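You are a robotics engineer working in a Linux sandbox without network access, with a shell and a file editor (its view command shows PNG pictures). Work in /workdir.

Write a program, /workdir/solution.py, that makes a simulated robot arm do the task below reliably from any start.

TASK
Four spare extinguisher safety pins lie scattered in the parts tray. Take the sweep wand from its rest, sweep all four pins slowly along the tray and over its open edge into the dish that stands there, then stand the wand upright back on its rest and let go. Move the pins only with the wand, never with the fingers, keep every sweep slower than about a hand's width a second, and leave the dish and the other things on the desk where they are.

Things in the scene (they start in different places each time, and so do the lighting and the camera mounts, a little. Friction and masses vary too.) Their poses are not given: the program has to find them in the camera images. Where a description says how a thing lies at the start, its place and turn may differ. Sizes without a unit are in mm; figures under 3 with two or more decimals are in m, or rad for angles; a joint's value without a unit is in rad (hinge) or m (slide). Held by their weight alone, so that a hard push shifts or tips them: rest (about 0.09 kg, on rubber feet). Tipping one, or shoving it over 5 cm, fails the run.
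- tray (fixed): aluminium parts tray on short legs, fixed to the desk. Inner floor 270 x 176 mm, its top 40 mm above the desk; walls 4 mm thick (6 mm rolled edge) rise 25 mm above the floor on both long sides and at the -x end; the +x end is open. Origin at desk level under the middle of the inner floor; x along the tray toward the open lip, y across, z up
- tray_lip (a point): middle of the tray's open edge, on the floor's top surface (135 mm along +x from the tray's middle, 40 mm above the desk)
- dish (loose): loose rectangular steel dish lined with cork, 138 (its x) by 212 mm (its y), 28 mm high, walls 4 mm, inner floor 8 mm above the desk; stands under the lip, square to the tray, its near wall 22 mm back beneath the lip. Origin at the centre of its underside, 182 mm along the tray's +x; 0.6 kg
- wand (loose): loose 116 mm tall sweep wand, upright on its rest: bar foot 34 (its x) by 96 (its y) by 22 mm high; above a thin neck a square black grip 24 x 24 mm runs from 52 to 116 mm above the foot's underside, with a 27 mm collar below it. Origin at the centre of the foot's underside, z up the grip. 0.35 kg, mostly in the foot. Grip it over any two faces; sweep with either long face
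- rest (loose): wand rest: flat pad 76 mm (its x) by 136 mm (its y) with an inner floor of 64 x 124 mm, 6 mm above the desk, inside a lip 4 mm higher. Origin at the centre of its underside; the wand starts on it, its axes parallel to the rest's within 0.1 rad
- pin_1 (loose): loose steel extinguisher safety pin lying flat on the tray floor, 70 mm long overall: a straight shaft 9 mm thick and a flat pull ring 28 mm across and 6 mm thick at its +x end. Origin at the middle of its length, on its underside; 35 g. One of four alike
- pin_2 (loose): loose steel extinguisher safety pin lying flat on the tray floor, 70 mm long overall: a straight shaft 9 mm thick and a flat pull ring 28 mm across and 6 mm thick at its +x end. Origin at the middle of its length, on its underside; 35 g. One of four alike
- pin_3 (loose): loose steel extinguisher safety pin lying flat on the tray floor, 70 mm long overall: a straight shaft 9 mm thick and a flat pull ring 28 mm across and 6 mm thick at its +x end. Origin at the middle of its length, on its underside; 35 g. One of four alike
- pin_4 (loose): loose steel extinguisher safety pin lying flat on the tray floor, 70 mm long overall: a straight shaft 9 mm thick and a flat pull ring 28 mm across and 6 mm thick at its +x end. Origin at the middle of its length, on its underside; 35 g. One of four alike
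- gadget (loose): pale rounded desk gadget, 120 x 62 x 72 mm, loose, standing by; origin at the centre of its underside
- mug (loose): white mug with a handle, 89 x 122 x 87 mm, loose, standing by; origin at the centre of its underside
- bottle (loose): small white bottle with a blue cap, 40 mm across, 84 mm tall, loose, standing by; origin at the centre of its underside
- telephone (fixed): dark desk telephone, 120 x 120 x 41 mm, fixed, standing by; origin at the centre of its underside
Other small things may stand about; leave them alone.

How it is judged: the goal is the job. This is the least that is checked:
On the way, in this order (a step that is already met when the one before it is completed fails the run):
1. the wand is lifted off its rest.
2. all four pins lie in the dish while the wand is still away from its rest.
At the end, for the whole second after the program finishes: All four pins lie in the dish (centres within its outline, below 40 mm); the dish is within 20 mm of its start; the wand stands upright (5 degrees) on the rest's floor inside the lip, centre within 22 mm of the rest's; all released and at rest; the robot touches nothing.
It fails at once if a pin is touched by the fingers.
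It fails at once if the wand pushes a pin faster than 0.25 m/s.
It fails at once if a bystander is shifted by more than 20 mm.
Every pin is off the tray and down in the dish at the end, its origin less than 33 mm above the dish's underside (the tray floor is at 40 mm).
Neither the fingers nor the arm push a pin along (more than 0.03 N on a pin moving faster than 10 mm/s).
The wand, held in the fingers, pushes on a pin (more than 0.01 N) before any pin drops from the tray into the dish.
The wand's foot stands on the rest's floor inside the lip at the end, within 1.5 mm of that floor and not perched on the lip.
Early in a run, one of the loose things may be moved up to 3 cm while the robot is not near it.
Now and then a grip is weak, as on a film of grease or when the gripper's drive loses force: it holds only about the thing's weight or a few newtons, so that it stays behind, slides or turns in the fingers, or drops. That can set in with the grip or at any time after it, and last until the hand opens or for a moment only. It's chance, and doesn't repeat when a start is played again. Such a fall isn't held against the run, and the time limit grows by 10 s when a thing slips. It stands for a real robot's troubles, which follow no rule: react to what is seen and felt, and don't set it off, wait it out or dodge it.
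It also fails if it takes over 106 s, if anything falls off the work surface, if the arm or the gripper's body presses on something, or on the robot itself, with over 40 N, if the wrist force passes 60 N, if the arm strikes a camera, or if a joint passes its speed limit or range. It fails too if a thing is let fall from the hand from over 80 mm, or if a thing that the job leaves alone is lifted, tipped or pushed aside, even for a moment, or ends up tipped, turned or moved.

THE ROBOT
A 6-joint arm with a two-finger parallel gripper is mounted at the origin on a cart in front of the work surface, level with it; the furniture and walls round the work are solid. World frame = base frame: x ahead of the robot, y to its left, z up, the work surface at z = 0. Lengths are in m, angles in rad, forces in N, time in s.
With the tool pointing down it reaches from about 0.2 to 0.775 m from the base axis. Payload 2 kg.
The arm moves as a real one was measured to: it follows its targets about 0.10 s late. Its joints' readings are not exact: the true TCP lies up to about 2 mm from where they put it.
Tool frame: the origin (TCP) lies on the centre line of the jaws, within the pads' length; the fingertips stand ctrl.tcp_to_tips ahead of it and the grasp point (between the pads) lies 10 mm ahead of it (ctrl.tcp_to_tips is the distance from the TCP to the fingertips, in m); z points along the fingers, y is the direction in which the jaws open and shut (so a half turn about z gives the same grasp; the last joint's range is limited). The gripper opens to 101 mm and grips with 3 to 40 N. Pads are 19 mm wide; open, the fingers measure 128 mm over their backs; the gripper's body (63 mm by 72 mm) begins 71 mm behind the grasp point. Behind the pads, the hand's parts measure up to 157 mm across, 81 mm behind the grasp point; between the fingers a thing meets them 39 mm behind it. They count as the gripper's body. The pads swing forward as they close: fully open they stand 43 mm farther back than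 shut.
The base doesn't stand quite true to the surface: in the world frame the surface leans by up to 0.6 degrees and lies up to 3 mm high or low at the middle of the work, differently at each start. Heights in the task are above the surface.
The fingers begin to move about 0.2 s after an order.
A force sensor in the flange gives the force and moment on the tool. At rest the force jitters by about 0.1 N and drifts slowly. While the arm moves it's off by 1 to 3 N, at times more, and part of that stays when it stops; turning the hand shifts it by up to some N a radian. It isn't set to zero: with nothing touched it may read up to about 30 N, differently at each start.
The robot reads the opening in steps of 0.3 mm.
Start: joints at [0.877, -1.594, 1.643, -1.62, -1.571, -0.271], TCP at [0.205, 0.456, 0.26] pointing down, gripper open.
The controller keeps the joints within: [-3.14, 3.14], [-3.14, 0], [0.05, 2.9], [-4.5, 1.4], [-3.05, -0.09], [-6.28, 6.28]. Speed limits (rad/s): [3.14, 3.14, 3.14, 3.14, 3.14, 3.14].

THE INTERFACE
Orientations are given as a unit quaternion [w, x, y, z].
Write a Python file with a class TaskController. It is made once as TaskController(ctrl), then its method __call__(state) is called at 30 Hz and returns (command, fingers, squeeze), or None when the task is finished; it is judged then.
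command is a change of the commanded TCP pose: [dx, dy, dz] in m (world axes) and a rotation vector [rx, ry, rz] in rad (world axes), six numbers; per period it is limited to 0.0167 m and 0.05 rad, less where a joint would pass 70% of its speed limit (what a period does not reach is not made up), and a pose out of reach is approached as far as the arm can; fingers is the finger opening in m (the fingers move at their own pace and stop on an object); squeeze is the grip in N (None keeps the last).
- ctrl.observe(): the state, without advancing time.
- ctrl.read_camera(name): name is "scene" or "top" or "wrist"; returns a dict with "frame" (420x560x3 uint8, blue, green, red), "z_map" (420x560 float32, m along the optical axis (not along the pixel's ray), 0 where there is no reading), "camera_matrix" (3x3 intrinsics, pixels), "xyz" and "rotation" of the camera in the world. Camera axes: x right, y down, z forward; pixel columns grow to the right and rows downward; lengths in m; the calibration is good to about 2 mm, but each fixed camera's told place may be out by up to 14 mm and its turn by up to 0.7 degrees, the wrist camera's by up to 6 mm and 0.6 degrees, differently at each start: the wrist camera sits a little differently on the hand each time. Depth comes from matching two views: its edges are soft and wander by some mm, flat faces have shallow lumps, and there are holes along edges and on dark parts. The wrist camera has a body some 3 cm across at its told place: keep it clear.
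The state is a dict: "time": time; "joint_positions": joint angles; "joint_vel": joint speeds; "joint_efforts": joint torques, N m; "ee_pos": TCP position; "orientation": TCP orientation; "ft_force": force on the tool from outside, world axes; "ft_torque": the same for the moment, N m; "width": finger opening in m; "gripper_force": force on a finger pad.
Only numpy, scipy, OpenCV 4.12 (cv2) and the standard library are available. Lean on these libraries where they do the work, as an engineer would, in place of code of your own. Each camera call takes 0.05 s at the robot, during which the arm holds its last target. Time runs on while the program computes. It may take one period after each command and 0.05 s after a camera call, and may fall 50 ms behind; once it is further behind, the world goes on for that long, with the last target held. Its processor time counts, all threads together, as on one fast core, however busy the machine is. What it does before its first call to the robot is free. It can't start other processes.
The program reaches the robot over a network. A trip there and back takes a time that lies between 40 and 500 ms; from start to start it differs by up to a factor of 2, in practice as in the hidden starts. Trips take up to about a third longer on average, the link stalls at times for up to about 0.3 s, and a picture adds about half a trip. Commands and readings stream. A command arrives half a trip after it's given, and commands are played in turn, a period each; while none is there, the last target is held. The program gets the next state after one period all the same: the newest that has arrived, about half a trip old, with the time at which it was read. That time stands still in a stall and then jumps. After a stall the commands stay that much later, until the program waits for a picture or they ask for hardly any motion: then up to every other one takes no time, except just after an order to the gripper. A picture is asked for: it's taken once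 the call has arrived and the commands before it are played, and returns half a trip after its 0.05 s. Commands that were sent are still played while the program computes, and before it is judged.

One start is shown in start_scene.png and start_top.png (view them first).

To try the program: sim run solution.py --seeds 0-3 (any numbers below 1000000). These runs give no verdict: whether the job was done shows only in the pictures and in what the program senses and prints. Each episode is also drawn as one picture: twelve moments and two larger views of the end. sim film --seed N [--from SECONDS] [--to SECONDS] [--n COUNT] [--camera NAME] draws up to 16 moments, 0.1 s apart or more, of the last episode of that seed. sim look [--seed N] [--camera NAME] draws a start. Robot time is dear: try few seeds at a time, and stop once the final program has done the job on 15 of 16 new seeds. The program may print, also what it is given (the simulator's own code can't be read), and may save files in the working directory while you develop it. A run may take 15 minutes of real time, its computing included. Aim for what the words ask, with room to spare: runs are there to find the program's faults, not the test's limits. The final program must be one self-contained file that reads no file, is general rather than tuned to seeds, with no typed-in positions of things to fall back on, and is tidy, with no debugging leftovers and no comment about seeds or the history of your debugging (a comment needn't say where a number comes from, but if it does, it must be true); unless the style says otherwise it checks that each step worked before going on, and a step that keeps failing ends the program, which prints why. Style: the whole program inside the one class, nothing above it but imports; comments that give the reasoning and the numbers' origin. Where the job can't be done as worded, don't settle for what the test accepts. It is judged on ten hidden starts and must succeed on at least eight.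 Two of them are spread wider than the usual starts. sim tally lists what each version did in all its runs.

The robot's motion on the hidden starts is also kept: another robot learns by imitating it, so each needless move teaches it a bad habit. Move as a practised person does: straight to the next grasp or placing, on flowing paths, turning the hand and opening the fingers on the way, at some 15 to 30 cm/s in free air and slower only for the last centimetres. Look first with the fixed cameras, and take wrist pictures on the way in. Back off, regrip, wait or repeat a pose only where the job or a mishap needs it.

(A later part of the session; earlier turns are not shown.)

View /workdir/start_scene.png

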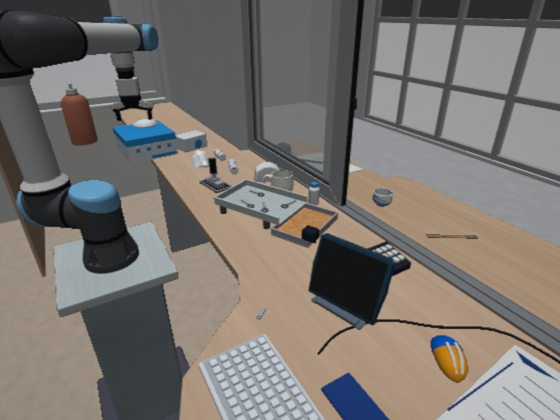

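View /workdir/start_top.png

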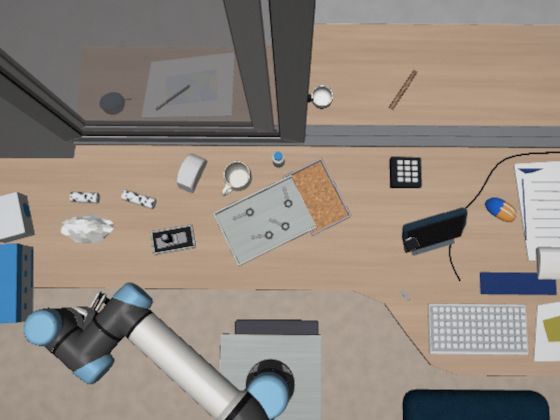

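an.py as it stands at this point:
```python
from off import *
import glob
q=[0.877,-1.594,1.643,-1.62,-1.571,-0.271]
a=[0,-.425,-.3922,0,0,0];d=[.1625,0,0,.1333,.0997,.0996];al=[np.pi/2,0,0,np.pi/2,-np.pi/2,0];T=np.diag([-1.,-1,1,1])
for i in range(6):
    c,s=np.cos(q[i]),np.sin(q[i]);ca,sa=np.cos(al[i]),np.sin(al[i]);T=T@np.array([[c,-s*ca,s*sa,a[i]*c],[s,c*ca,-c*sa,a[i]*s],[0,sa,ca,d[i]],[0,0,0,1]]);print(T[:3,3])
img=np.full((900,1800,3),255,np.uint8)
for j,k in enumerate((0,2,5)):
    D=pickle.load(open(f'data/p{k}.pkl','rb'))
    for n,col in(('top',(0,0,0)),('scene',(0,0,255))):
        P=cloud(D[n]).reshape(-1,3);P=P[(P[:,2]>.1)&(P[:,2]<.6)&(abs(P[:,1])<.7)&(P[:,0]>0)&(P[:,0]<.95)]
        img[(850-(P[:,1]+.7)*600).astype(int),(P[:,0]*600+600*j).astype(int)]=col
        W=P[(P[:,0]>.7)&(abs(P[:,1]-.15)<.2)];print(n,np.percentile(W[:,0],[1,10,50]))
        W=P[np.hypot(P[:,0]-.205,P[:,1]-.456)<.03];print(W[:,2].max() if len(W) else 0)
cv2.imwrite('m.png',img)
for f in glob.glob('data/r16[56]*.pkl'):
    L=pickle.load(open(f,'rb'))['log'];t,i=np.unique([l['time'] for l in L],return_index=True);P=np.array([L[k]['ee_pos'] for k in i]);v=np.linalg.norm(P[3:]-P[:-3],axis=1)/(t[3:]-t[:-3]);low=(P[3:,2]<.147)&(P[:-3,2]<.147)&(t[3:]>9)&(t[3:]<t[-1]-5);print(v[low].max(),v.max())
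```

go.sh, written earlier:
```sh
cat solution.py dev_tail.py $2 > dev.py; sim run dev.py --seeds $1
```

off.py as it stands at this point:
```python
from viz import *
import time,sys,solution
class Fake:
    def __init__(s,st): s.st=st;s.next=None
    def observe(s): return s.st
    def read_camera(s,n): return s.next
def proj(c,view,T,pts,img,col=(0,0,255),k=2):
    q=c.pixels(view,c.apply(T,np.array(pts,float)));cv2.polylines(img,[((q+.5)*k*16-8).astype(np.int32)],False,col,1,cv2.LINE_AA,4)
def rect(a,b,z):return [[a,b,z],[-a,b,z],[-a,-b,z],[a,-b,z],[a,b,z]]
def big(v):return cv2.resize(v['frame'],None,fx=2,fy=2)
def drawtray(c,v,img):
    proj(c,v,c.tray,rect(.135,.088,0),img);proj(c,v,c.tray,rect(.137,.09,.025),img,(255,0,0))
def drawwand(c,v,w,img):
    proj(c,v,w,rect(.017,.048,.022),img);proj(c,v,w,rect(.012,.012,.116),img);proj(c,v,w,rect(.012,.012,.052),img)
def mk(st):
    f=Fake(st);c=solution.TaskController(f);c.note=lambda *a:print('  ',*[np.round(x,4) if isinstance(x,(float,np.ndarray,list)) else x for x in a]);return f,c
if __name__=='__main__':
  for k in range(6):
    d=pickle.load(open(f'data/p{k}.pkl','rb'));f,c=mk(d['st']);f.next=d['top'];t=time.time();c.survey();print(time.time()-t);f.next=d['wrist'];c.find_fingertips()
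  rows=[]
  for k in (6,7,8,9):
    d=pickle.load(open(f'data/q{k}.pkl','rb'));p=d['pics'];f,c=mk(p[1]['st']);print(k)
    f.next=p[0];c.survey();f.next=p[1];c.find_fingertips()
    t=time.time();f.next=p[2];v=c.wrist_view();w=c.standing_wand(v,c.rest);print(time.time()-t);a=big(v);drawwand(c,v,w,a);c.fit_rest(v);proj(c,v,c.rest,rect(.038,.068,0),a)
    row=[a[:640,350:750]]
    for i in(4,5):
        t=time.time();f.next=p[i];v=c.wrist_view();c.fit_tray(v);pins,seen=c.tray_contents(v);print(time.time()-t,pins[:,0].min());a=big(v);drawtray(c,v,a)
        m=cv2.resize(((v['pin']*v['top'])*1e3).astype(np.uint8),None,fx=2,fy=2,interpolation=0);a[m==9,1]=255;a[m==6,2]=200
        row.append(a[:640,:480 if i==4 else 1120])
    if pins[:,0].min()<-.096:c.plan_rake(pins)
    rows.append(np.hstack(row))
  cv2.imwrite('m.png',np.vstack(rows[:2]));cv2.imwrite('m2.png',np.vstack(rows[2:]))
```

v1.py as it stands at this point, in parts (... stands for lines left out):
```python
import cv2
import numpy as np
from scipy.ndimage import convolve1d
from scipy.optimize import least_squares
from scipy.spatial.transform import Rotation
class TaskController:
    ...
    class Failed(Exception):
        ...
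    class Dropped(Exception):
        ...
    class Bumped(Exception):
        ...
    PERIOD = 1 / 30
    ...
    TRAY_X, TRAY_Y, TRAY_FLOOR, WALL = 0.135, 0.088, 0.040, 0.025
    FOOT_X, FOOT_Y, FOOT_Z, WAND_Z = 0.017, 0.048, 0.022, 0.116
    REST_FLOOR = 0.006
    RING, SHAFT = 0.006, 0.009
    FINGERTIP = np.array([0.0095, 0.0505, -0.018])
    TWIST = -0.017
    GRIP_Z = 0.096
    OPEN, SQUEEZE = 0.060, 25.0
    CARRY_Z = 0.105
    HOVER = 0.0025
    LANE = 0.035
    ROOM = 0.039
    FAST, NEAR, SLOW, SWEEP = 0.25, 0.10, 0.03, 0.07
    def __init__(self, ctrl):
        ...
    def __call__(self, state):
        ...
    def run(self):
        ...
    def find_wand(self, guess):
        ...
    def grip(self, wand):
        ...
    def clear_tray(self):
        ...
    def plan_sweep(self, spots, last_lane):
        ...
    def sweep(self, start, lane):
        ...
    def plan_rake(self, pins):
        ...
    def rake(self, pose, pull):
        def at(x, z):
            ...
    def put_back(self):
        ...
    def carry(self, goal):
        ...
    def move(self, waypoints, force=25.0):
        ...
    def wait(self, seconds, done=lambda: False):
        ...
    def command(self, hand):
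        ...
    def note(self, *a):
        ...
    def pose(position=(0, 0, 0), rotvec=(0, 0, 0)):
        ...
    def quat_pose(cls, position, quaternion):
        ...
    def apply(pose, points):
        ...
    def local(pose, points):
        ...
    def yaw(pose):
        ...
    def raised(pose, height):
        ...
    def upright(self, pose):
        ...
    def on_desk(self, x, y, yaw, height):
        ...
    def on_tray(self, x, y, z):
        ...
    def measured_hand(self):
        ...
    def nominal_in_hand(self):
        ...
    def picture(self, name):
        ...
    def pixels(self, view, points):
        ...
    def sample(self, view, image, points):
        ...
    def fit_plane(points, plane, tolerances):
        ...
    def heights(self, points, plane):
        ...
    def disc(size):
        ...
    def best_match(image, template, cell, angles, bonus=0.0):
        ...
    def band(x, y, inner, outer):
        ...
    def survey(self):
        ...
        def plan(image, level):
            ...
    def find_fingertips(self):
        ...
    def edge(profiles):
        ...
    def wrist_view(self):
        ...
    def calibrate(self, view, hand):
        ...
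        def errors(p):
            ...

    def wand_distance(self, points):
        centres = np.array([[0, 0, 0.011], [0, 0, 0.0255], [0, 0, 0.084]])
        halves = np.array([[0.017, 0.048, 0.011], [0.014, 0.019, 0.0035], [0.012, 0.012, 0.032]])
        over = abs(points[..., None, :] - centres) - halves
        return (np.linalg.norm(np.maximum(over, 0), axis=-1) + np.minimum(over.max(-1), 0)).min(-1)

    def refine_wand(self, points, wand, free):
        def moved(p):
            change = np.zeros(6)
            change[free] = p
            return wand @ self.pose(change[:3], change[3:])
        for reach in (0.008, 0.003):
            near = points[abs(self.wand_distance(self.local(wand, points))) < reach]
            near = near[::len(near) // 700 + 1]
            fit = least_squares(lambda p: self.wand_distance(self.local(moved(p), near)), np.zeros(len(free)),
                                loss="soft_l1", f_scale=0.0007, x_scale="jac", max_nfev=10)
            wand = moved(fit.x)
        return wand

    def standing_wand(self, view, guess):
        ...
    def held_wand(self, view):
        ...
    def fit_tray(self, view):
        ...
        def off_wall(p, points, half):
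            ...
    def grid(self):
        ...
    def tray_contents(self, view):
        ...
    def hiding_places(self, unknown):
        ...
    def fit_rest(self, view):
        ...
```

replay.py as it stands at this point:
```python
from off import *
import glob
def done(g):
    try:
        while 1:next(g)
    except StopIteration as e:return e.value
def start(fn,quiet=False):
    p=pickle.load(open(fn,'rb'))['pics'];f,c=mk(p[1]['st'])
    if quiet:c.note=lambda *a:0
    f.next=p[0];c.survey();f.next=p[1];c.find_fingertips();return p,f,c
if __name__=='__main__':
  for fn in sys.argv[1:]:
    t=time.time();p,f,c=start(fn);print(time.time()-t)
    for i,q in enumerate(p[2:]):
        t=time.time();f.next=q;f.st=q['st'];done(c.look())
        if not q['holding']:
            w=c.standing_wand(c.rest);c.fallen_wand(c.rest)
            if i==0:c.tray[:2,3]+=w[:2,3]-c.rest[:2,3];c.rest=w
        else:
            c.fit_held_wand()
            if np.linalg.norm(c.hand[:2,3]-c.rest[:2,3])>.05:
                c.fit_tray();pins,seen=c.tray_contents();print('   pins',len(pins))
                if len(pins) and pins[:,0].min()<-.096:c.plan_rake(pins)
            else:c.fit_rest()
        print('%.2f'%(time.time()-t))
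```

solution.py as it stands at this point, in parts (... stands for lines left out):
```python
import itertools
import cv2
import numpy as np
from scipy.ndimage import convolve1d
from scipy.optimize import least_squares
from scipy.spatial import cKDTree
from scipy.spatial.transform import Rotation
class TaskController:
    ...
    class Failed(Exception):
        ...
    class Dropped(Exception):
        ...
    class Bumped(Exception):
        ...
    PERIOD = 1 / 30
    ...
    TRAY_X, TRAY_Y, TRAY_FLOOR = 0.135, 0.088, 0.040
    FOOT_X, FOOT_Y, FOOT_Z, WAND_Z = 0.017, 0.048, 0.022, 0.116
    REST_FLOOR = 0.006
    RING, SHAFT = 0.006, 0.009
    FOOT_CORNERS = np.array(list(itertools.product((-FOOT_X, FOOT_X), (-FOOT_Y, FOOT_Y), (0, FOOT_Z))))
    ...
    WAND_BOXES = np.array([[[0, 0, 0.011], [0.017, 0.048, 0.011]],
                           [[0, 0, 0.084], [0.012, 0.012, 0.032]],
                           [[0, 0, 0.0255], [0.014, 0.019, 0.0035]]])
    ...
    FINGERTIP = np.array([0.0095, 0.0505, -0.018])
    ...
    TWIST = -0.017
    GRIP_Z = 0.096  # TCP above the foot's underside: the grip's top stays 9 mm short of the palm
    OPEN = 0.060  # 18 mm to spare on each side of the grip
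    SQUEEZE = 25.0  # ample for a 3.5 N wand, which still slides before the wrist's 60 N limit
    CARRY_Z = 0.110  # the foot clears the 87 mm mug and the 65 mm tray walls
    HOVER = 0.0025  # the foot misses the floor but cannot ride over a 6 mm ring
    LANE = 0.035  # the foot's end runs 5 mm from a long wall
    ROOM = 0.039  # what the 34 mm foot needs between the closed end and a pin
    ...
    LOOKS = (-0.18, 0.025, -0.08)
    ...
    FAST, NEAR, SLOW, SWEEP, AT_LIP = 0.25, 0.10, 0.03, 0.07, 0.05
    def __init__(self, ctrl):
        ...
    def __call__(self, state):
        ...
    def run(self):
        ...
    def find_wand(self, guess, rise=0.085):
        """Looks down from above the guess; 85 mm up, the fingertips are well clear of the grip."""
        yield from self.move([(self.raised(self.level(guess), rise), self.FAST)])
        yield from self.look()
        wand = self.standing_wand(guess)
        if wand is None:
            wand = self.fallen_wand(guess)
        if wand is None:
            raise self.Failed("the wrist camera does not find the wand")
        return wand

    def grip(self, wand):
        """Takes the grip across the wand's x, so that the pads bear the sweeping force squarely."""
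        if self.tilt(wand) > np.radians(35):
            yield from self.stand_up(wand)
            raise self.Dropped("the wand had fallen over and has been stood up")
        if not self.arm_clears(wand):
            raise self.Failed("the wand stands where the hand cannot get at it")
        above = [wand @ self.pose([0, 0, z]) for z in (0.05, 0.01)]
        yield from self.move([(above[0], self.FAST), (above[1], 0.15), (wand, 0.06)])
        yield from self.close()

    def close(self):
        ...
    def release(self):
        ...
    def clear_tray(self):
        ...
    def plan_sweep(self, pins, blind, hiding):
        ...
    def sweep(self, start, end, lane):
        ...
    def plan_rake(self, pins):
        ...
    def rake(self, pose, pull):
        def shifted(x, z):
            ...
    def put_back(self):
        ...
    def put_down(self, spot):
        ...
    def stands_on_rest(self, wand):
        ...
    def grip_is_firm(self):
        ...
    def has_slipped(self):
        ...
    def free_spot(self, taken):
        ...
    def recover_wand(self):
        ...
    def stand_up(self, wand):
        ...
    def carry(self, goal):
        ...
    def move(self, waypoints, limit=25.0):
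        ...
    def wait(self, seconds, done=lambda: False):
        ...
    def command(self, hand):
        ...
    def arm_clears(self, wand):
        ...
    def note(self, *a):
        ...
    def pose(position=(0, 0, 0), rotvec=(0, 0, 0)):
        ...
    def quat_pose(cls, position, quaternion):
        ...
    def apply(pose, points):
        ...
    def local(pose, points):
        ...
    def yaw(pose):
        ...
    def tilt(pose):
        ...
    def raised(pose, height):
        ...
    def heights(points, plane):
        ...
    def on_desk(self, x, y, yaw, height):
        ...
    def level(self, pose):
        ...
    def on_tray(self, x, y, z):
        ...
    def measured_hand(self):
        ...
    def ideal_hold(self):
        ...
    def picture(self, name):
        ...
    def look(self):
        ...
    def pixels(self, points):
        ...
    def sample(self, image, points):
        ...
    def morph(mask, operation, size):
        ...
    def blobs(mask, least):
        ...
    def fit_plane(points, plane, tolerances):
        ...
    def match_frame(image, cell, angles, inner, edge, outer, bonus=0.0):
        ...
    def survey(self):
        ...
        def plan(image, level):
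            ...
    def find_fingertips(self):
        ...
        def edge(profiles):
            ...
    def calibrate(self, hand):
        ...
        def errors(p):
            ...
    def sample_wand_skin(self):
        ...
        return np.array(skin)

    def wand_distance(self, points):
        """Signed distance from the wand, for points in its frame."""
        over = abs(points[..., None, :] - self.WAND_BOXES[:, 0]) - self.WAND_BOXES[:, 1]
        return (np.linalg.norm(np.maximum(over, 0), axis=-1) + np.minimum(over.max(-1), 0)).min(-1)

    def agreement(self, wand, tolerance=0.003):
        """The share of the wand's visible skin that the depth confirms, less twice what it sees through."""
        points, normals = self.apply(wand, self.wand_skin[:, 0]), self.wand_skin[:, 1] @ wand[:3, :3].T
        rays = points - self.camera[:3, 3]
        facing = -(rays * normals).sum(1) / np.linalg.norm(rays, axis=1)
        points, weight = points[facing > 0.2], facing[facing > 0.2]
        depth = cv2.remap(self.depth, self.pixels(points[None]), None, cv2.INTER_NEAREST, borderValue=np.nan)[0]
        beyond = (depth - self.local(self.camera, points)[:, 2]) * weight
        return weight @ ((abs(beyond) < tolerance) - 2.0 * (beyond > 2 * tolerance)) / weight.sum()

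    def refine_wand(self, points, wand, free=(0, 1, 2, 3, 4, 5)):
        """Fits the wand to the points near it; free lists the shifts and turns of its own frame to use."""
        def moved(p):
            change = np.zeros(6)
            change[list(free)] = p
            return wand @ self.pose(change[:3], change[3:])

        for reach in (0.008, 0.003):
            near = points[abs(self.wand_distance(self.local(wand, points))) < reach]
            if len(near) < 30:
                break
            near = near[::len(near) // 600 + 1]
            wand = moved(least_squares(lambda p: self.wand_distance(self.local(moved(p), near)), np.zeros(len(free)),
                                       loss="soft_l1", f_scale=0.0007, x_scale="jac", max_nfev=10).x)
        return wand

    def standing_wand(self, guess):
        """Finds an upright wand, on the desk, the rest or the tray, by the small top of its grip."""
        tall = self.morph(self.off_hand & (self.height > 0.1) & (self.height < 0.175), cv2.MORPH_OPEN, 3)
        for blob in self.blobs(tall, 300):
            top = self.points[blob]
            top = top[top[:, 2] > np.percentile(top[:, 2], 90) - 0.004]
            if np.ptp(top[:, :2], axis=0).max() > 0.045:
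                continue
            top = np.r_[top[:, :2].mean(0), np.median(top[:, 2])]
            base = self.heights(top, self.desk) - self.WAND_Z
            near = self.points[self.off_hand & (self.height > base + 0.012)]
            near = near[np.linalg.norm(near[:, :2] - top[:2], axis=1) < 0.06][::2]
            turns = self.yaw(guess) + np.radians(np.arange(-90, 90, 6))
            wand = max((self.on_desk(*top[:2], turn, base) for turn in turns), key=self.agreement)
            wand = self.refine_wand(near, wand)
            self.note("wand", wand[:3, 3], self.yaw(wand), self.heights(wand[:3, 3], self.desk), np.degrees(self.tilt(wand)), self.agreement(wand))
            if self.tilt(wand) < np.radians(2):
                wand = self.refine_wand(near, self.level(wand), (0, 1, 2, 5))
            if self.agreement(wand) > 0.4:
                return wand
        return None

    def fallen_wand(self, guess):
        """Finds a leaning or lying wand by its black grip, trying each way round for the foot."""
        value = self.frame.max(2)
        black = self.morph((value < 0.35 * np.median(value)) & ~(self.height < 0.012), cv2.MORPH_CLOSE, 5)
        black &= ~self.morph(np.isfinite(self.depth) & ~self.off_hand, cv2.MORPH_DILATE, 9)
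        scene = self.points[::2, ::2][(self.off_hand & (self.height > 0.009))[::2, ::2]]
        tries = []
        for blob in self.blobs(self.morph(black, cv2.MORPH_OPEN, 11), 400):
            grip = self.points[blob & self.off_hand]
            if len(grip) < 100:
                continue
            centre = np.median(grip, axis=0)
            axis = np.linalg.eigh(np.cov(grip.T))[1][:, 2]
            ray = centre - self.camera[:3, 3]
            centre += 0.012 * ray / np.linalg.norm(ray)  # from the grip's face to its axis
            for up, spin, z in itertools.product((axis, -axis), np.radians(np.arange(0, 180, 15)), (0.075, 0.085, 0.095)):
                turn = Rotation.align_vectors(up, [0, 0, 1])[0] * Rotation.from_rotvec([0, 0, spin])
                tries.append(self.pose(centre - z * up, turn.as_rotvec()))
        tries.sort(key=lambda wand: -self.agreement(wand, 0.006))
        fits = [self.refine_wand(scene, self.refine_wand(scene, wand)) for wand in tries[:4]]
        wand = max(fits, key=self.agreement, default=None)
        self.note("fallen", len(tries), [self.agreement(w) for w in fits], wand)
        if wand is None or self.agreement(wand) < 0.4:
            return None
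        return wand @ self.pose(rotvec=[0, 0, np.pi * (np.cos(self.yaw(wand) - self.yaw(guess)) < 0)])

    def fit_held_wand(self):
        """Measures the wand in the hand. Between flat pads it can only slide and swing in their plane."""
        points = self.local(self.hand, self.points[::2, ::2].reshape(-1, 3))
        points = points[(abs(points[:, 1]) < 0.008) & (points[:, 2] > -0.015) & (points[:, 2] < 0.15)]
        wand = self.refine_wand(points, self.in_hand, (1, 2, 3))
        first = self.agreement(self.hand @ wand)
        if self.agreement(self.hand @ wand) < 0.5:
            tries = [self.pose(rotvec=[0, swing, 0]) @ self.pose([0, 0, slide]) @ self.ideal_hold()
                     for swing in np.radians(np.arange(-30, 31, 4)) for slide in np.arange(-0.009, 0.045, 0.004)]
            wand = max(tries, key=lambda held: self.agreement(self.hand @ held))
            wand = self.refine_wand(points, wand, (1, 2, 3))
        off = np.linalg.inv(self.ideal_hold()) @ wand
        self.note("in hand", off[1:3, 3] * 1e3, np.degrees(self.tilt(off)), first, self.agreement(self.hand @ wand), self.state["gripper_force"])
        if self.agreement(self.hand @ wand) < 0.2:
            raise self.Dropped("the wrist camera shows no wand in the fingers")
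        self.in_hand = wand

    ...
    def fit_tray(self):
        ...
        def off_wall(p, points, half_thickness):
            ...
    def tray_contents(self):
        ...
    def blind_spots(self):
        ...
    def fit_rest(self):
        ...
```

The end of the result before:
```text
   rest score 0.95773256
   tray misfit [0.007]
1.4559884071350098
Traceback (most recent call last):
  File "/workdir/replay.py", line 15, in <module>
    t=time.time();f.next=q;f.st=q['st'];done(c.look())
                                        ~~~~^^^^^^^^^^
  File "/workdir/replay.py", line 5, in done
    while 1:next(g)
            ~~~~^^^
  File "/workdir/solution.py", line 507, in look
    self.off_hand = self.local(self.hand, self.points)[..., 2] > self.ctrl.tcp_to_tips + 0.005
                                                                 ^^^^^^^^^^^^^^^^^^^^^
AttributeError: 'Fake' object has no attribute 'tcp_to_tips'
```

```bash
cd /workdir; sed -i 's/^class Fake:/class Fake:\n    tcp_to_tips=.025/' off.py; export OMP_NUM_THREADS=1 OPENBLAS_NUM_THREADS=1; python3 replay.py data/r16678645.pkl data/r16600401.pkl; python3 -m cProfile -s cumtime replay.py data/r16600401.pkl | grep -E "solution|matmul|cumtime" | head -30
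```

```text
   rest score 0.95773256
   tray misfit [0.007]
0.4219377040863037
   wand [0.4202 0.4028 0.0024] -3.1113 0.0068 0.4539 0.4692
   fallen 72 [-0.2611  0.1061  0.4714  0.4721] [[ 0.9945 -0.1025 -0.0234  0.4221]
 [ 0.1026  0.9947  0.0034  0.4033]
 [ 0.023  -0.0058  0.9997  0.0023]
 [ 0.      0.      0.      1.    ]]
0.43
   in hand [-0.5567 -0.1453] 0.1101 0.4376 0.4376 22.5254
   tray [ 565.5574 -100.1663   37.1721] -91.59 -0.0869 1481
   pins 3963
   rake 2.8457 0.0374 (26, 8, 0) [-0.1071 -0.0317  0.0161]
0.22
   in hand [-0.3537 -0.0499] 0.0125 0.459 0.459 22.6028
   tray [ 565.5603 -100.1787   37.1716] -91.6129 -0.067 1443
   pins 4113
   rake 2.6741 0.0529 (26, -8, 0) [-0.1071  0.0152  0.0166]
0.20
   in hand [-0.6542 -0.1524] 0.1904 0.4707 0.4707 22.6344
   tray [ 565.7459 -100.0783   37.1531] -91.445 -0.111 1490
   pins 4162
0.12
   in hand [-0.8885 -0.3491] 0.3236 0.4804 0.4803 22.7375
   tray [566.0119 -99.2722  37.2842] -91.4937 0.0128 2355
   pins 1110
0.12
   in hand [-0.4715 -0.2711] 0.09 0.4371 0.4371 22.8105
   tray [565.9094 -99.2545  37.2847] -91.5212 0.0114 2372
   pins 0
0.11
   in hand [-0.5058 -0.2135] 0.1226 0.461 0.461 22.8393
   rest 1.5246317 -0.002 -0.002 4.0
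0.23
   wand [0.422  0.4044 0.0023] -3.0594 0.0067 0.5569 0.4267
   fallen 72 [ 0.3402 -0.0908 -0.0568  0.3307] [[ 0.998  -0.0608  0.0199  0.4215]
 [ 0.0607  0.9981  0.0081  0.4045]
 [-0.0203 -0.0068  0.9998  0.0023]
 [ 0.      0.      0.      1.    ]]
0.44
   rest score 1.0287272
   tray misfit [0.0188]
0.7506487369537354
   wand [0.5206 0.2835 0.0081] 2.8414 0.0065 1.5701 0.2857
   fallen 72 [0.3724 0.4411 0.3724 0.3097] [[ 0.9526  0.304   0.0111  0.5208]
 [-0.304   0.9527 -0.0026  0.2835]
 [-0.0114 -0.0009  0.9999  0.0081]
 [ 0.      0.      0.      1.    ]]
0.55
   in hand [ 0.7025 -0.3352] 0.1737 0.4511 0.451 22.494
   tray [497.1867 -82.0101  42.3388] -106.4655 -0.0352 1565
   pins 3148
   rake 2.3546 0.0654 (26, 8, 0) [-0.1071 -0.0317  0.0179]
0.19
   in hand [ 0.62  -0.378] 0.1771 0.4645 0.4645 22.5771
   tray [497.224  -81.7852  42.3311] -106.5245 -0.0384 1447
   pins 3020
0.16
   in hand [ 0.9666 -0.2489] 0.3486 0.4167 0.4167 22.7313
   tray [497.7741 -81.4123  42.2053] -106.2659 -0.1381 2206
   pins 1854
0.09
   in hand [ 1.084  -0.2079] 0.4899 0.4295 0.4295 22.7447
   tray [497.6651 -81.4453  42.1631] -106.2811 -0.1569 2249
   pins 0
0.10
   in hand [ 0.7592 -0.5449] 0.198 0.4588 0.4588 22.7346
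   rest 1.4923537 -0.004 0.0 2.0
0.21
   wand [0.5246 0.2817 0.0081] 2.8507 0.0065 0.8187 0.3856
   fallen 72 [0.3707 0.3707 0.3475 0.3311] [[-0.9443 -0.3291  0.0088  0.5248]
 [ 0.3291 -0.9443  0.0053  0.2818]
 [ 0.0066  0.008   0.9999  0.008 ]
 [ 0.      0.      0.      1.    ]]
0.37
   ncalls  tottime  percall  cumtime  percall filename:lineno(function)
       30    0.004    0.000    0.946    0.032 solution.py:700(refine_wand)
        2    0.011    0.006    0.715    0.358 solution.py:738(fallen_wand)
     2583    0.150    0.000    0.540    0.000 solution.py:685(wand_distance)
     2523    0.006    0.000    0.536    0.000 solution.py:712(<lambda>)
        5    0.007    0.001    0.314    0.063 solution.py:764(fit_held_wand)
       28    0.005    0.000    0.269    0.010 solution.py:496(look)
        2    0.007    0.004    0.258    0.129 solution.py:536(match_frame)
        1    0.013    0.013    0.174    0.174 solution.py:552(survey)
        9    0.143    0.016    0.170    0.019 solution.py:484(picture)
        1    0.001    0.001    0.141    0.141 solution.py:835(fit_rest)
        2    0.005    0.002    0.138    0.069 solution.py:716(standing_wand)
     1366    0.046    0.000    0.125    0.000 solution.py:690(agreement)
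     6790    0.106    0.000    0.106    0.000 solution.py:442(local)
     1120    0.003    0.000    0.105    0.000 solution.py:773(<lambda>)
        1    0.000    0.000    0.100    0.100 solution.py:1(<module>)
     5761    0.061    0.000    0.083    0.000 solution.py:427(pose)
        4    0.014    0.004    0.082    0.020 solution.py:783(fit_tray)
     2583    0.022    0.000    0.072    0.000 solution.py:702(moved)
        1    0.030    0.030    0.070    0.070 solution.py:220(plan_rake)
        8    0.002    0.000    0.061    0.008 solution.py:640(calibrate)
     3831    0.056    0.000    0.056    0.000 solution.py:438(apply)
        4    0.017    0.004    0.052    0.013 solution.py:812(tray_contents)
     1377    0.012    0.000    0.025    0.000 solution.py:509(pixels)
        1    0.001    0.001    0.024    0.024 solution.py:609(find_fingertips)
      320    0.013    0.000    0.024    0.000 solution.py:659(errors)
      206    0.005    0.000    0.016    0.000 solution.py:798(off_wall)
     1462    0.015    0.000    0.015    0.000 solution.py:460(heights)
       31    0.001    0.000    0.014    0.000 solution.py:517(morph)
        9    0.005    0.001    0.012    0.001 solution.py:528(fit_plane)
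```

```bash
cd /workdir; python3 - <<'E'
s=open('solution.py').read()
a=s.index("    def agreement");b=s.index("    def refine_wand")
s=s[:a]+'''    def agreement(self, wand, tolerance=0.003):
        """How far the depth bears out a pose: about 0.7 for a true one, under 0.5 if only foot or grip fits.

        Skin found where it should be counts for the pose, skin seen through counts twice against
        it, and hidden skin counts little.
        """
        points, normals = self.apply(wand, self.wand_skin[:, 0]), self.wand_skin[:, 1] @ wand[:3, :3].T
        rays = points - self.camera[:3, 3]
        facing = -(rays * normals).sum(1) / np.linalg.norm(rays, axis=1)
        depth = cv2.remap(self.depth, self.pixels(points[None]), None, cv2.INTER_NEAREST, borderValue=np.nan)[0]
        beyond = (depth - self.local(self.camera, points)[:, 2]) * facing
        weight = facing * (facing > 0.2) * np.where(beyond > -tolerance, 1, 0.25)
        votes = weight * ((abs(beyond) < tolerance) - 2.0 * (beyond > 2 * tolerance))
        foot = self.wand_skin[:, 0, 2] < 2 * self.FOOT_Z
        return np.mean([votes[part].sum() / weight[part].sum() for part in (foot, ~foot)])

'''+s[b:]
s=s.replace("if self.agreement(wand) > 0.4:","if self.agreement(wand) > 0.45:").replace("self.agreement(wand) < 0.4:","self.agreement(wand) < 0.45:")
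s=s.replace("if self.tilt(wand) < np.radians(2):","if self.tilt(wand) < np.radians(3):  # within the fit's noise")
s=s.replace("if self.agreement(self.hand @ wand) < 0.5:","if self.agreement(self.hand @ wand) < 0.55:").replace("if self.agreement(self.hand @ wand) < 0.2:","if self.agreement(self.hand @ wand) < 0.3:")
open('solution.py','w').write(s)
E
export OMP_NUM_THREADS=1 OPENBLAS_NUM_THREADS=1; python3 replay.py data/r16678645.pkl data/r16600401.pkl data/r16598714.pkl data/r16332764.pkl| grep -E "wand|fallen|hand" | cut -c1-70
cat > an.py <<'E'
from replay import *
p,f,c=start('data/r16598714.pkl',True);rng=np.random.default_rng(0)
u,v=np.meshgrid(np.arange(-.035,.035,.0007),np.arange(-.015,.015,.0007));r=np.hypot(u-.021,v)
sh=(u<.008)&(abs(v)<.0045);m=sh|((r<.0135)&(r>.007));pts=np.c_[u[m],v[m]];top=np.where(sh[m],.009,.006)
out=[];c.note=lambda *a:out.append(a)
for name,tray in(('square',c.tray.copy()),('window',None)):
  if tray is None:
    W=c.apply(c.tray,c.tall_things.data);c.tray=c.on_desk(.54,-.03,np.radians(-130),.04);c.tall_things=solution.cKDTree(c.local(c.tray,W));print(c.apply(c.tray,np.array([-.135,.088,0])))
  fail=0;ang=[]
  for i in range(150):
    t=rng.uniform(0,6.28);q=pts@np.array([[np.cos(t),np.sin(t)],[-np.sin(t),np.cos(t)]]);gap=rng.uniform(.005,.038)
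    q[:,0]+=-.135+gap-q[:,0].min();y=rng.uniform(-.083-q[:,1].min(),.083-q[:,1].max());q[:,1]+=y
    try:c.plan_rake(np.c_[q,top,0*top]);ang.append(out[-1][3])
    except c.Failed:fail+=1;print('fail',round(np.degrees(t)),round(gap,4),round(y,3))
  import collections;print(name,fail,collections.Counter(ang).most_common(30))
E
python3 an.py
```

```text
   wand [0.4202 0.4028 0.0024] -3.1113 0.0068 0.4539 0.7365
   fallen 72 [-0.2173  0.2492 -0.2595  0.7763] [[ 0.9945 -0.1025 -0.02
   in hand [-0.5567 -0.1453] 0.1101 0.6947 0.6947 22.5254
   in hand [-0.3537 -0.0499] 0.0125 0.7349 0.7349 22.6028
   in hand [-0.6542 -0.1524] 0.1904 0.7759 0.7759 22.6344
   in hand [-1.0045 -0.3918] 0.3799 0.7662 0.7662 22.7375
   in hand [-0.4715 -0.2711] 0.09 0.6805 0.6805 22.8105
   in hand [-0.5058 -0.2135] 0.1226 0.7388 0.7388 22.8393
   wand [0.422  0.4044 0.0023] -3.0594 0.0067 0.5569 0.7211
   fallen 72 [0.553  0.0075 0.7418 0.5531] [[ 0.9975 -0.0713  0.0011  
   wand [0.5206 0.2835 0.0081] 2.8414 0.0065 1.5701 0.4353
   fallen 72 [0.7039 0.5891 0.6717 0.5891] [[ 0.9526  0.304   0.0111  
   in hand [ 0.6903 -0.3426] 0.1667 0.7103 0.7103 22.494
   in hand [ 0.62  -0.378] 0.1771 0.7363 0.7363 22.5771
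   in hand [ 0.9666 -0.2489] 0.3486 0.6825 0.6825 22.7313
   in hand [ 1.084  -0.2079] 0.4899 0.6934 0.6934 22.7447
   in hand [ 0.7592 -0.5449] 0.198 0.717 0.717 22.7346
   wand [0.5246 0.2817 0.0081] 2.8507 0.0065 0.8187 0.618
   fallen 72 [0.6005 0.6005 0.5654 0.6194] [[ 0.9694  0.2451 -0.0149  
   wand [0.3956 0.3672 0.0022] -2.8868 0.0062 0.5025 0.7052
   fallen 72 [0.2753 0.568  0.6986 0.6174] [[ 0.9677 -0.2522  0.0015  
   in hand [-0.1179 -0.4053] 0.0956 0.729 0.729 22.5732
   in hand [ 0.0491 -0.194 ] 0.0934 0.7798 0.7798 22.6852
   in hand [ 0.0037 -0.3927] 0.0014 0.8085 0.8085 22.7573
   in hand [-0.1793 -0.4811] 0.1209 0.7877 0.7877 22.7948
   in hand [-0.1095 -0.5169] 0.0746 0.7759 0.7759 22.7875
   wand [0.3992 0.3692 0.0024] -2.8866 0.0064 0.8093 0.6837
   fallen 72 [0.6721 0.7387 0.6873 0.6362] [[ 0.9739 -0.2271  0.003   
   wand [0.4067 0.2864 0.0107] -3.0457 0.0067 0.7115 0.6124
   fallen 72 [0.5411 0.5411 0.5411 0.5978] [[ 0.9971 -0.0756 -0.0078  
   in hand [-2.2504 -0.4258] 0.0306 0.7315 0.7315 22.4471
   in hand [ 1.0693 -0.4042] 1.9457 0.7636 0.7636 22.8271
   in hand [ 1.3511 -0.493 ] 2.1897 0.7238 0.7238 22.828
   in hand [ 1.3454 -0.5888] 2.1144 0.7618 0.7618 22.838
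   wand [0.4047 0.284  0.0105] -3.0401 0.0064 0.618 0.6233
   fallen 72 [0.759  0.6781 0.7475 0.656 ] [[ 0.9932 -0.1162 -0.0033  
square 0 [((26, 0, 0), 119), ((26, 8, 0), 11), ((26, -8, 0), 8), ((20, -8, 0), 2), ((26, -16, 0), 2), ((32, 0, 0), 1), ((20, 8, 0), 1), ((20, 16, 0), 1), ((20, 0, 0), 1), ((20, -16, 0), 1), ((26, 16, 0), 1), ((15, -16, 0), 1), ((15, 0, 0), 1)]
[0.6942 0.0169 0.0382]
fail 3 0.0147 -0.015
fail 273 0.0075 -0.012
window 2 [((26, 0, 0), 90), ((20, 0, 0), 26), ((26, 8, 0), 12), ((15, -8, 0), 5), ((26, 0, 12), 3), ((20, -8, 0), 3), ((20, 8, 0), 3), ((26, 16, 0), 2), ((15, -8, 12), 1), ((20, 16, 0), 1), ((15, 16, 0), 1), ((15, 0, 0), 1)]
```

```bash
cd /workdir; python3 - <<'E'
s=open('solution.py').read()
a=s.index("        wand = self.standing_wand(guess)\n");b=s.index("    def grip(self")
s=s[:a]+'''        return self.locate_wand(guess)

'''+s[b:]
a=s.index("    def standing_wand");b=s.index("    def fit_held_wand")
s=s[:a]+'''    def locate_wand(self, guess):
        """Finds the loose wand in the last wrist picture; of its two like headings, gives the one nearer the guess."""
        scene = self.points[::2, ::2][self.off_hand[::2, ::2]]

        def fit(wand, free=(0, 1, 2, 3, 4, 5)):
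            ground = self.apply(wand, self.FOOT_CORNERS)[:, 2].min()
            near = (scene[:, 2] > ground + 0.010) & (np.linalg.norm(scene - wand[:3, 3], axis=1) < 0.14)
            wand = self.refine_wand(scene[near], wand, free)
            if len(free) == 6 and self.tilt(wand) < np.radians(3):  # upright, within the fit's noise
                return fit(self.level(wand), (0, 1, 2, 5))
            return wand

        fits = [fit(wand) for wand in self.standing_guesses()]
        if max(map(self.agreement, fits), default=0) < 0.5:
            fits += [fit(fit(wand)) for wand in self.fallen_guesses()]
        wand = max(fits, key=self.agreement, default=None)
        if wand is None or self.agreement(wand) < 0.35:
            raise self.Failed("the wrist camera does not find the wand")
        self.note("wand", wand[:3, 3], self.yaw(wand), self.heights(wand[:3, 3], self.desk), np.degrees(self.tilt(wand)), [self.agreement(w) for w in fits])
        return wand @ self.pose(rotvec=[0, 0, np.pi * (np.cos(self.yaw(wand) - self.yaw(guess)) < 0)])

    def standing_guesses(self):
        """An upright wand, on the desk, the rest or the tray, shows by the small top of its grip."""
        tall = self.morph(self.off_hand & (self.height > 0.1) & (self.height < 0.175), cv2.MORPH_OPEN, 3)
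        for blob in self.blobs(tall, 300):
            top = self.points[blob]
            top = top[top[:, 2] > np.percentile(top[:, 2], 90) - 0.004]
            if np.ptp(top[:, :2], axis=0).max() < 0.045:
                base = np.median(self.heights(top, self.desk)) - self.WAND_Z
                yield max((self.on_desk(*top[:, :2].mean(0), turn, base) for turn in np.radians(np.arange(0, 180, 5))),
                          key=self.agreement)

    def fallen_guesses(self):
        """A leaning or lying wand shows by its black grip; each way round is tried for the foot."""
        value = self.frame.max(2)
        black = self.morph((value < 0.35 * np.median(value)) & ~(self.height < 0.012), cv2.MORPH_CLOSE, 5)
        black &= ~self.morph(np.isfinite(self.depth) & ~self.off_hand, cv2.MORPH_DILATE, 9)
        tries = []
        for blob in self.blobs(self.morph(black, cv2.MORPH_OPEN, 11), 400):
            grip = self.points[blob & self.off_hand]
            if len(grip) < 100:
                continue
            centre = np.median(grip, axis=0)
            axis = np.linalg.eigh(np.cov(grip.T))[1][:, 2]
            ray = centre - self.camera[:3, 3]
            centre += 0.012 * ray / np.linalg.norm(ray)  # from the grip's face to its axis
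            for up, spin, z in itertools.product((axis, -axis), np.radians(range(0, 180, 15)), (0.075, 0.085, 0.095)):
                turn = Rotation.align_vectors(up, [0, 0, 1])[0] * Rotation.from_rotvec([0, 0, spin])
                tries.append(self.pose(centre - z * up, turn.as_rotvec()))
        return sorted(tries, key=lambda wand: -self.agreement(wand, 0.006))[:5]

'''+s[b:]
s=s.replace("def refine_wand(self, points, wand, free=(0, 1, 2, 3, 4, 5)):","def refine_wand(self, points, wand, free):")
open('solution.py','w').write(s)
r=open('replay.py').read().replace("w=c.standing_wand(c.rest);c.fallen_wand(c.rest)","w=c.locate_wand(c.rest)");open('replay.py','w').write(r)
E
export OMP_NUM_THREADS=1 OPENBLAS_NUM_THREADS=1; python3 replay.py data/r16678645.pkl data/r16600401.pkl data/r16598714.pkl data/r16332764.pkl| grep -E "wand|Err" | cut -c1-100; sh go.sh 11; sh go.sh 100-106
```

```text
   wand [0.4196 0.403  0.0022] 0.0378 0.0066 0.2975 [0.7391]
   wand [0.4223 0.4048 0.0023] 0.0554 0.0067 0.1948 [0.7236]
   wand [0.5211 0.2836 0.008 ] 2.8416 0.0065 0.2861 [0.7151]
   wand [0.5248 0.2821 0.0078] 2.8419 0.0063 0.3896 [0.6028]
   wand [0.3955 0.3672 0.0021] 0.2627 0.0061 0.4568 [0.6554]
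   wand [0.3988 0.3695 0.0022] 0.2419 0.0062 0.5333 [0.7031]
   wand [0.4065 0.2864 0.0107] 0.0988 0.0067 0.2544 [0.6362]
   wand [0.4052 0.2841 0.0105] 0.1037 0.0064 0.315 [0.6625]
seed 11: ran (34.22 s, 0.91 s of it while the program computed)
  peaks (forces smoothed over 0.04 s; joint_speed as a share of its limit): {'wrist_N': 5.68, 'joint_speed': 0.34}
  printed:
    0.3 rest score 1.1763387
    0.3 tray misfit [0.0139]
    3.1 wand [0.4819 0.2673 0.0016] 0.2313 0.0065 0.377 [0.6135]
    7.6 in hand [-0.956   0.0384] 0.1158 0.7513 0.7513 22.6726
    7.6 tray [573.3384  -9.5193  36.7686] -126.3181 0.2166 1510
    7.6 pins 2954 1690 1690 -0.1183
    7.6 rake 2.4118 0.0408 (20, 0, 12) [-0.099   0.0088  0.0107]
    12.3 in hand [-0.8368  0.0254] 0.0754 0.7445 0.7445 22.7145
    12.3 tray [573.3256  -9.3458  36.7367] -126.2692 0.1929 1481
    12.3 pins 3221 1593 1593 -0.0807
    12.3 sweep -0.0853 0.145 -0.035
    19.4 in hand [-0.9036 -0.0178] 0.1116 0.7541 0.7541 22.9083
    19.4 tray [573.8901  -8.9904  36.5091] -126.1475 -0.033 2297
    19.4 pins 1878 548 548 -0.08
    19.4 sweep -0.107 0.145 0.035
    27.0 in hand [-0.714   0.0144] 0.0463 0.715 0.715 23.0402
    27.0 tray [574.01    -9.0287  36.5206] -126.0565 -0.019 2238
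    27.0 pins 0 167 0 None
    29.3 in hand [-0.8661 -0.1285] 0.1344 0.7249 0.7249 23.034
    29.3 rest 1.4896126 -0.002 -0.002 4.0
    32.6 wand [0.4834 0.2693 0.0018] 0.3205 0.0066 0.3105 [0.6917]
    32.6 rest 1.602439 -0.002 0.002 -2.0
    32.6 end [ 0.0022 -0.0015  0.0006] 0.3105
    Done: the tray is empty and the wand stands on its rest.
    saved data/r17159089.pkl
seed 11 drawn, picture: /workdir/pics/film_18_11.png
1 run
seed 100: ran (31.74 s, 1.84 s of it while the program computed)
  peaks (forces smoothed over 0.04 s; joint_speed as a share of its limit): {'wrist_N': 9.28, 'joint_speed': 0.46}
  printed:
    0.5 rest score 1.1233821
    0.5 tray misfit [0.012]
    3.0 wand [0.4022 0.3933 0.0052] 3.0161 0.0067 0.2466 [0.8113]
    8.1 in hand [-0.3143  0.1765] 0.07 0.7348 0.7348 22.517
    8.1 tray [529.4628 -54.7462  38.2896] -94.0454 0.1424 1478
    8.1 pins 2814 1793 1793 -0.0878
    8.1 sweep -0.1148 0.145 -0.035
    15.8 in hand [-0.1573  0.2014] 0.0596 0.7223 0.7223 22.7565
    15.8 tray [529.4396 -53.3879  38.2625] -94.049 0.1464 2289
    15.8 pins 2038 552 552 -0.0544
    15.8 sweep -0.0814 0.145 0.035
    23.3 in hand [-0.1728  0.0578] 0.0493 0.7238 0.7238 22.7722
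    23.3 tray [529.4967 -53.4201  38.2685] -94.0063 0.1706 2310
    23.3 pins 0 167 0 None
    26.4 in hand [-0.2193  0.0668] 0.0212 0.7171 0.7171 22.7661
    26.4 rest 1.4698663 -0.004 0.0 2.0
    30.0 wand [0.4056 0.3925 0.0053] 3.0432 0.0068 0.2862 [0.7689]
    30.0 rest 1.5850526 0.002 0.002 2.0
    30.0 end [-0.0015 -0.0015  0.0008] 0.2862
    Done: the tray is empty and the wand stands on its rest.
    saved data/r17256508.pkl
seed 101: ran (33.57 s, 1.82 s of it while the program computed)
  peaks (forces smoothed over 0.04 s; joint_speed as a share of its limit): {'wrist_N': 4.87, 'joint_speed': 0.43}
  printed:
    0.4 rest score 1.1301692
    0.4 tray misfit [0.0133]
    3.3 wand [0.4877 0.2368 0.0028] 0.4448 0.0065 0.5852 [0.6544]
    7.6 in hand [-0.2162 -0.0835] 0.148 0.6757 0.6757 22.5427
    7.6 tray [544.1458 -57.7502  38.0443] -96.0849 0.0625 1466
    7.6 pins 2900 1719 1719 -0.1076
    7.6 rake 3.0026 0.0374 (26, 0, 0) [-0.1071  0.      0.0099]
    12.3 in hand [-0.372 -0.146] 0.0226 0.7728 0.7728 22.6466
    12.3 tray [543.9622 -57.7908  38.0171] -96.2054 -0.0365 1467
    12.3 pins 2872 1701 1701 -0.0793
    12.3 sweep -0.1063 0.145 -0.035
    19.7 in hand [-0.7684 -0.4672] 0.1911 0.782 0.782 22.6859
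    19.7 tray [544.2528 -56.9714  38.1281] -95.959 0.0744 2283
    19.7 pins 1146 552 552 0.0606
    19.7 sweep -0.057 0.145 0.035
    26.5 in hand [-0.2897 -0.2799] 0.1264 0.7593 0.7593 22.702
    26.5 tray [544.3647 -57.1846  38.0931] -96.0008 0.0205 2249
    26.5 pins 0 171 0 None
    28.8 in hand [-0.1146 -0.2628] 0.1805 0.7752 0.7752 22.6986
    28.8 rest 1.4224997 0.002 -0.004 -4.0
    32.0 wand [0.4841 0.2395 0.0027] 0.3897 0.0063 0.6226 [0.6522]
    32.0 rest 1.6369518 0.0 0.002 -2.0
    32.0 end [ 0.0002 -0.002   0.0003] 0.6226
    Done: the tray is empty and the wand stands on its rest.
    saved data/r17250829.pkl
seed 102: ran (37.74 s, 1.82 s of it while the program computed)
  peaks (forces smoothed over 0.04 s; joint_speed as a share of its limit): {'wrist_N': 5.34, 'joint_speed': 0.32}
  printed:
    0.5 rest score 1.0822706
    0.5 tray misfit [0.0116]
    3.1 wand [0.4223 0.3799 0.0068] 0.0781 0.0064 0.225 [0.6912]
    8.3 in hand [-0.9989 -0.5832] 0.3186 0.7736 0.7736 22.44
    8.3 tray [567.5475 -95.5617  37.6123] -121.9848 -0.0524 1363
    8.3 pins 2468 1756 1756 -0.1044
    8.3 rake 2.6752 0.0283 (26, 0, 12) [-0.0976  0.0169  0.01  ]
    13.2 in hand [-0.8921 -0.4318] 0.2559 0.805 0.805 22.5637
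    13.2 tray [567.4715 -95.4157  37.5813] -121.9739 -0.0307 1365
    13.2 pins 2478 1638 1638 -0.0813
    13.2 sweep -0.1055 0.145 -0.035
    20.8 in hand [-1.0254 -0.4339] 0.3966 0.808 0.808 22.729
    20.8 tray [567.8244 -94.8887  37.6122] -121.8827 0.004 2109
    20.8 pins 2792 586 586 -0.0723
    20.8 sweep -0.0993 0.18 0.035
    29.5 in hand [-0.8033 -0.4984] 0.2736 0.7815 0.7815 22.8232
    29.5 tray [567.8098 -94.8295  37.5662] -121.9024 -0.0352 2119
    29.5 pins 0 175 0 None
    32.6 in hand [-0.7772 -0.5124] 0.2268 0.8151 0.8151 22.8337
    32.6 rest 1.4573373 0.0 0.0 -4.0
    36.0 wand [0.4217 0.3794 0.0067] 0.0026 0.0064 0.3569 [0.6762]
    36.0 rest 1.6450553 0.0 0.0 2.0
    36.0 end [0.0006 0.0005 0.0004] 0.3569
    Done: the tray is empty and the wand stands on its rest.
    saved data/r17260870.pkl
seed 103: ran (32.02 s, 1.3 s of it while the program computed)
  peaks (forces smoothed over 0.04 s; joint_speed as a share of its limit): {'wrist_N': 4.08, 'joint_speed': 0.46}
  printed:
    0.4 rest score 1.0910513
    0.4 tray misfit [0.0069]
    3.5 wand [0.5276 0.2313 0.0045] 2.7455 0.0066 0.2266 [0.737]
    9.0 in hand [-1.2854 -0.5283] 0.3648 0.7637 0.7637 22.2685
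    9.0 tray [ 490.723  -100.6101   37.1064] -73.9608 -0.1238 1558
    9.0 pins 2881 1682 1682 -0.081
    9.0 sweep -0.1049 0.145 -0.035
    16.3 in hand [-1.1113 -0.7041] 0.2358 0.7174 0.7174 22.7657
    16.3 tray [491.072  -99.3992  37.1969] -73.8623 -0.0373 2291
    16.3 pins 2118 541 541 -0.0812
    16.3 sweep -0.1082 0.145 0.035
    24.1 in hand [-0.8286 -0.6577] 0.0447 0.8115 0.8115 23.0794
    24.1 tray [491.0788 -99.3383  37.1712] -73.9275 -0.0613 2344
    24.1 pins 0 164 0 None
    27.0 in hand [-1.0161 -0.7354] 0.1929 0.7825 0.7825 23.0762
    27.0 rest 1.4601898 -0.004 0.0 2.0
    30.3 wand [0.5311 0.2295 0.0043] 2.7679 0.0066 0.2637 [0.8158]
    30.3 rest 1.6270895 0.0 0.0 -2.0
    30.3 end [0.0001 0.0003 0.0006] 0.2637
    Done: the tray is empty and the wand stands on its rest.
    saved data/r17250942.pkl
seed 104: ran (35.22 s, 1.07 s of it while the program computed)
  peaks (forces smoothed over 0.04 s; joint_speed as a share of its limit): {'wrist_N': 4.25, 'joint_speed': 0.52}
  printed:
    0.3 rest score 1.2231013
    0.3 tray misfit [0.012]
    2.9 wand [0.3947 0.2485 0.0073] 0.1472 0.0065 0.4214 [0.6634]
    7.4 in hand [ 0.0461 -0.1458] 0.0657 0.7915 0.7915 22.3788
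    7.4 tray [482.4943 -27.3669  39.1616] -91.8548 0.0603 1541
    7.4 pins 2671 1886 1886 -0.1043
    7.4 rake 2.9956 0.0374 (26, 0, 0) [-0.1071  0.035   0.0095]
    12.2 in hand [ 0.0335 -0.1732] 0.0516 0.7257 0.7257 22.4583
    12.2 tray [482.4482 -27.5557  39.1685] -91.818 0.1264 1441
    12.2 pins 2560 1717 1717 -0.0784
    12.2 sweep -0.0957 0.145 -0.035
    19.5 in hand [-0.1199 -0.2244] 0.0296 0.7112 0.7112 22.5822
    19.5 tray [483.0344 -26.2957  39.1898] -91.5074 0.1566 2255
    19.5 pins 2077 555 555 -0.0777
    19.5 sweep -0.1047 0.18 0.035
    28.2 in hand [ 0.0438 -0.3059] 0.0664 0.7557 0.7557 22.6267
    28.2 tray [483.0568 -26.1784  39.1932] -91.5142 0.1538 2271
    28.2 pins 0 174 0 None
    30.4 in hand [ 0.1402 -0.2186] 0.0617 0.7142 0.7142 22.6226
    30.4 rest 1.3825563 0.004 0.004 2.0
    33.7 wand [0.3909 0.244  0.0073] 0.161 0.0065 0.4112 [0.7316]
    33.7 rest 1.6150192 0.0 0.0 -2.0
    33.7 end [ 0.0005 -0.0001  0.0005] 0.4112
    Done: the tray is empty and the wand stands on its rest.
    saved data/r17324042.pkl
seed 105: ran (30.58 s, 1.12 s of it while the program computed)
  peaks (forces smoothed over 0.04 s; joint_speed as a share of its limit): {'wrist_N': 4.77, 'joint_speed': 0.46}
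  printed:
    0.2 rest score 1.1393483
    0.2 tray misfit [0.0116]
    2.7 wand [0.4139 0.4016 0.0102] 3.0376 0.0067 0.2009 [0.8286]
    7.7 in hand [-0.6269 -0.2934] 0.094 0.7319 0.7319 22.3435
    7.7 tray [446.0633 144.5267  43.5238] -76.9948 0.0256 1511
    7.7 pins 3132 1705 1705 -0.086
    7.7 sweep -0.111 0.145 -0.035
    15.3 in hand [-0.3986 -0.3843] 0.0282 0.7706 0.7706 22.6646
    15.3 tray [445.7077 145.5233  43.3726] -77.1154 -0.0506 2256
    15.3 pins 1793 564 564 -0.0802
    15.3 sweep -0.1072 0.145 0.035
    23.0 in hand [-0.5208 -0.4872] 0.0911 0.7371 0.7371 22.6796
    23.0 tray [445.6951 145.6076  43.3675] -77.0244 -0.0318 2294
    23.0 pins 0 188 0 None
    25.7 in hand [-0.4964 -0.4757] 0.0366 0.8008 0.8008 22.6821
    25.7 rest 1.3647436 0.002 -0.002 2.0
    29.0 wand [0.4124 0.4031 0.0101] 3.053 0.0067 0.2717 [0.5969]
    29.0 rest 1.681594 0.0 0.002 -2.0
    29.0 end [-0.0003 -0.0013  0.0007] 0.2717
    Done: the tray is empty and the wand stands on its rest.
    saved data/r17313877.pkl
seed 106: ran (34.13 s, 1.22 s of it while the program computed)
  peaks (forces smoothed over 0.04 s; joint_speed as a share of its limit): {'wrist_N': 9.03, 'joint_speed': 0.48}
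  printed:
    0.3 rest score 1.0706675
    0.3 tray misfit [0.0145]
    3.4 wand [0.5256 0.2529 0.007 ] 0.2507 0.0071 0.419 [0.7072]
    8.0 in hand [-0.316  -0.0996] 0.0905 0.782 0.782 22.4307
    8.0 tray [501.323  -21.913   38.5493] -94.6804 0.3019 1442
    8.0 pins 3373 1694 1694 -0.1127
    8.0 rake 2.8737 0.0374 (26, 0, 0) [-0.1071 -0.035   0.0126]
    12.6 in hand [-0.2992 -0.0917] 0.0243 0.7593 0.7593 22.5416
    12.6 tray [501.3079 -21.9626  38.5007] -94.6272 0.2459 1422
    12.6 pins 3238 1752 1752 -0.0781
    12.6 sweep -0.1051 0.145 -0.035
    20.1 in hand [-0.3299 -0.0784] 0.0081 0.8308 0.8308 22.635
    20.1 tray [501.2774 -19.9433  38.3789] -94.7599 0.1179 2238
    20.1 pins 1194 573 573 -0.0307
    20.1 sweep -0.06 0.145 0.035
    27.0 in hand [-0.0996 -0.2472] 0.0986 0.7829 0.7829 22.6843
    27.0 tray [501.2256 -19.9954  38.3631] -94.8215 0.1271 2256
    27.0 pins 0 172 0 None
    29.2 in hand [-0.0371 -0.2409] 0.1014 0.7515 0.7515 22.708
    29.2 rest 1.4521811 -0.004 -0.002 2.0
    32.5 wand [0.5289 0.2559 0.0069] 0.2745 0.0069 0.4893 [0.7793]
    32.5 rest 1.60951 0.0 0.0 2.0
    32.5 end [ 0.0001 -0.0001  0.0009] 0.4893
    Done: the tray is empty and the wand stands on its rest.
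    saved data/r17325869.pkl
seed 100 drawn, picture: /workdir/pics/film_25_100.png
seed 101 drawn, picture: /workdir/pics/film_25_101.png
seed 102 drawn, picture: /workdir/pics/film_25_102.png
seed 103 drawn, picture: /workdir/pics/film_25_103.png
seed 104 drawn, picture: /workdir/pics/film_25_104.png
seed 105 drawn, picture: /workdir/pics/film_25_105.png
seed 106 drawn, picture: /workdir/pics/film_25_106.png
7 run
```

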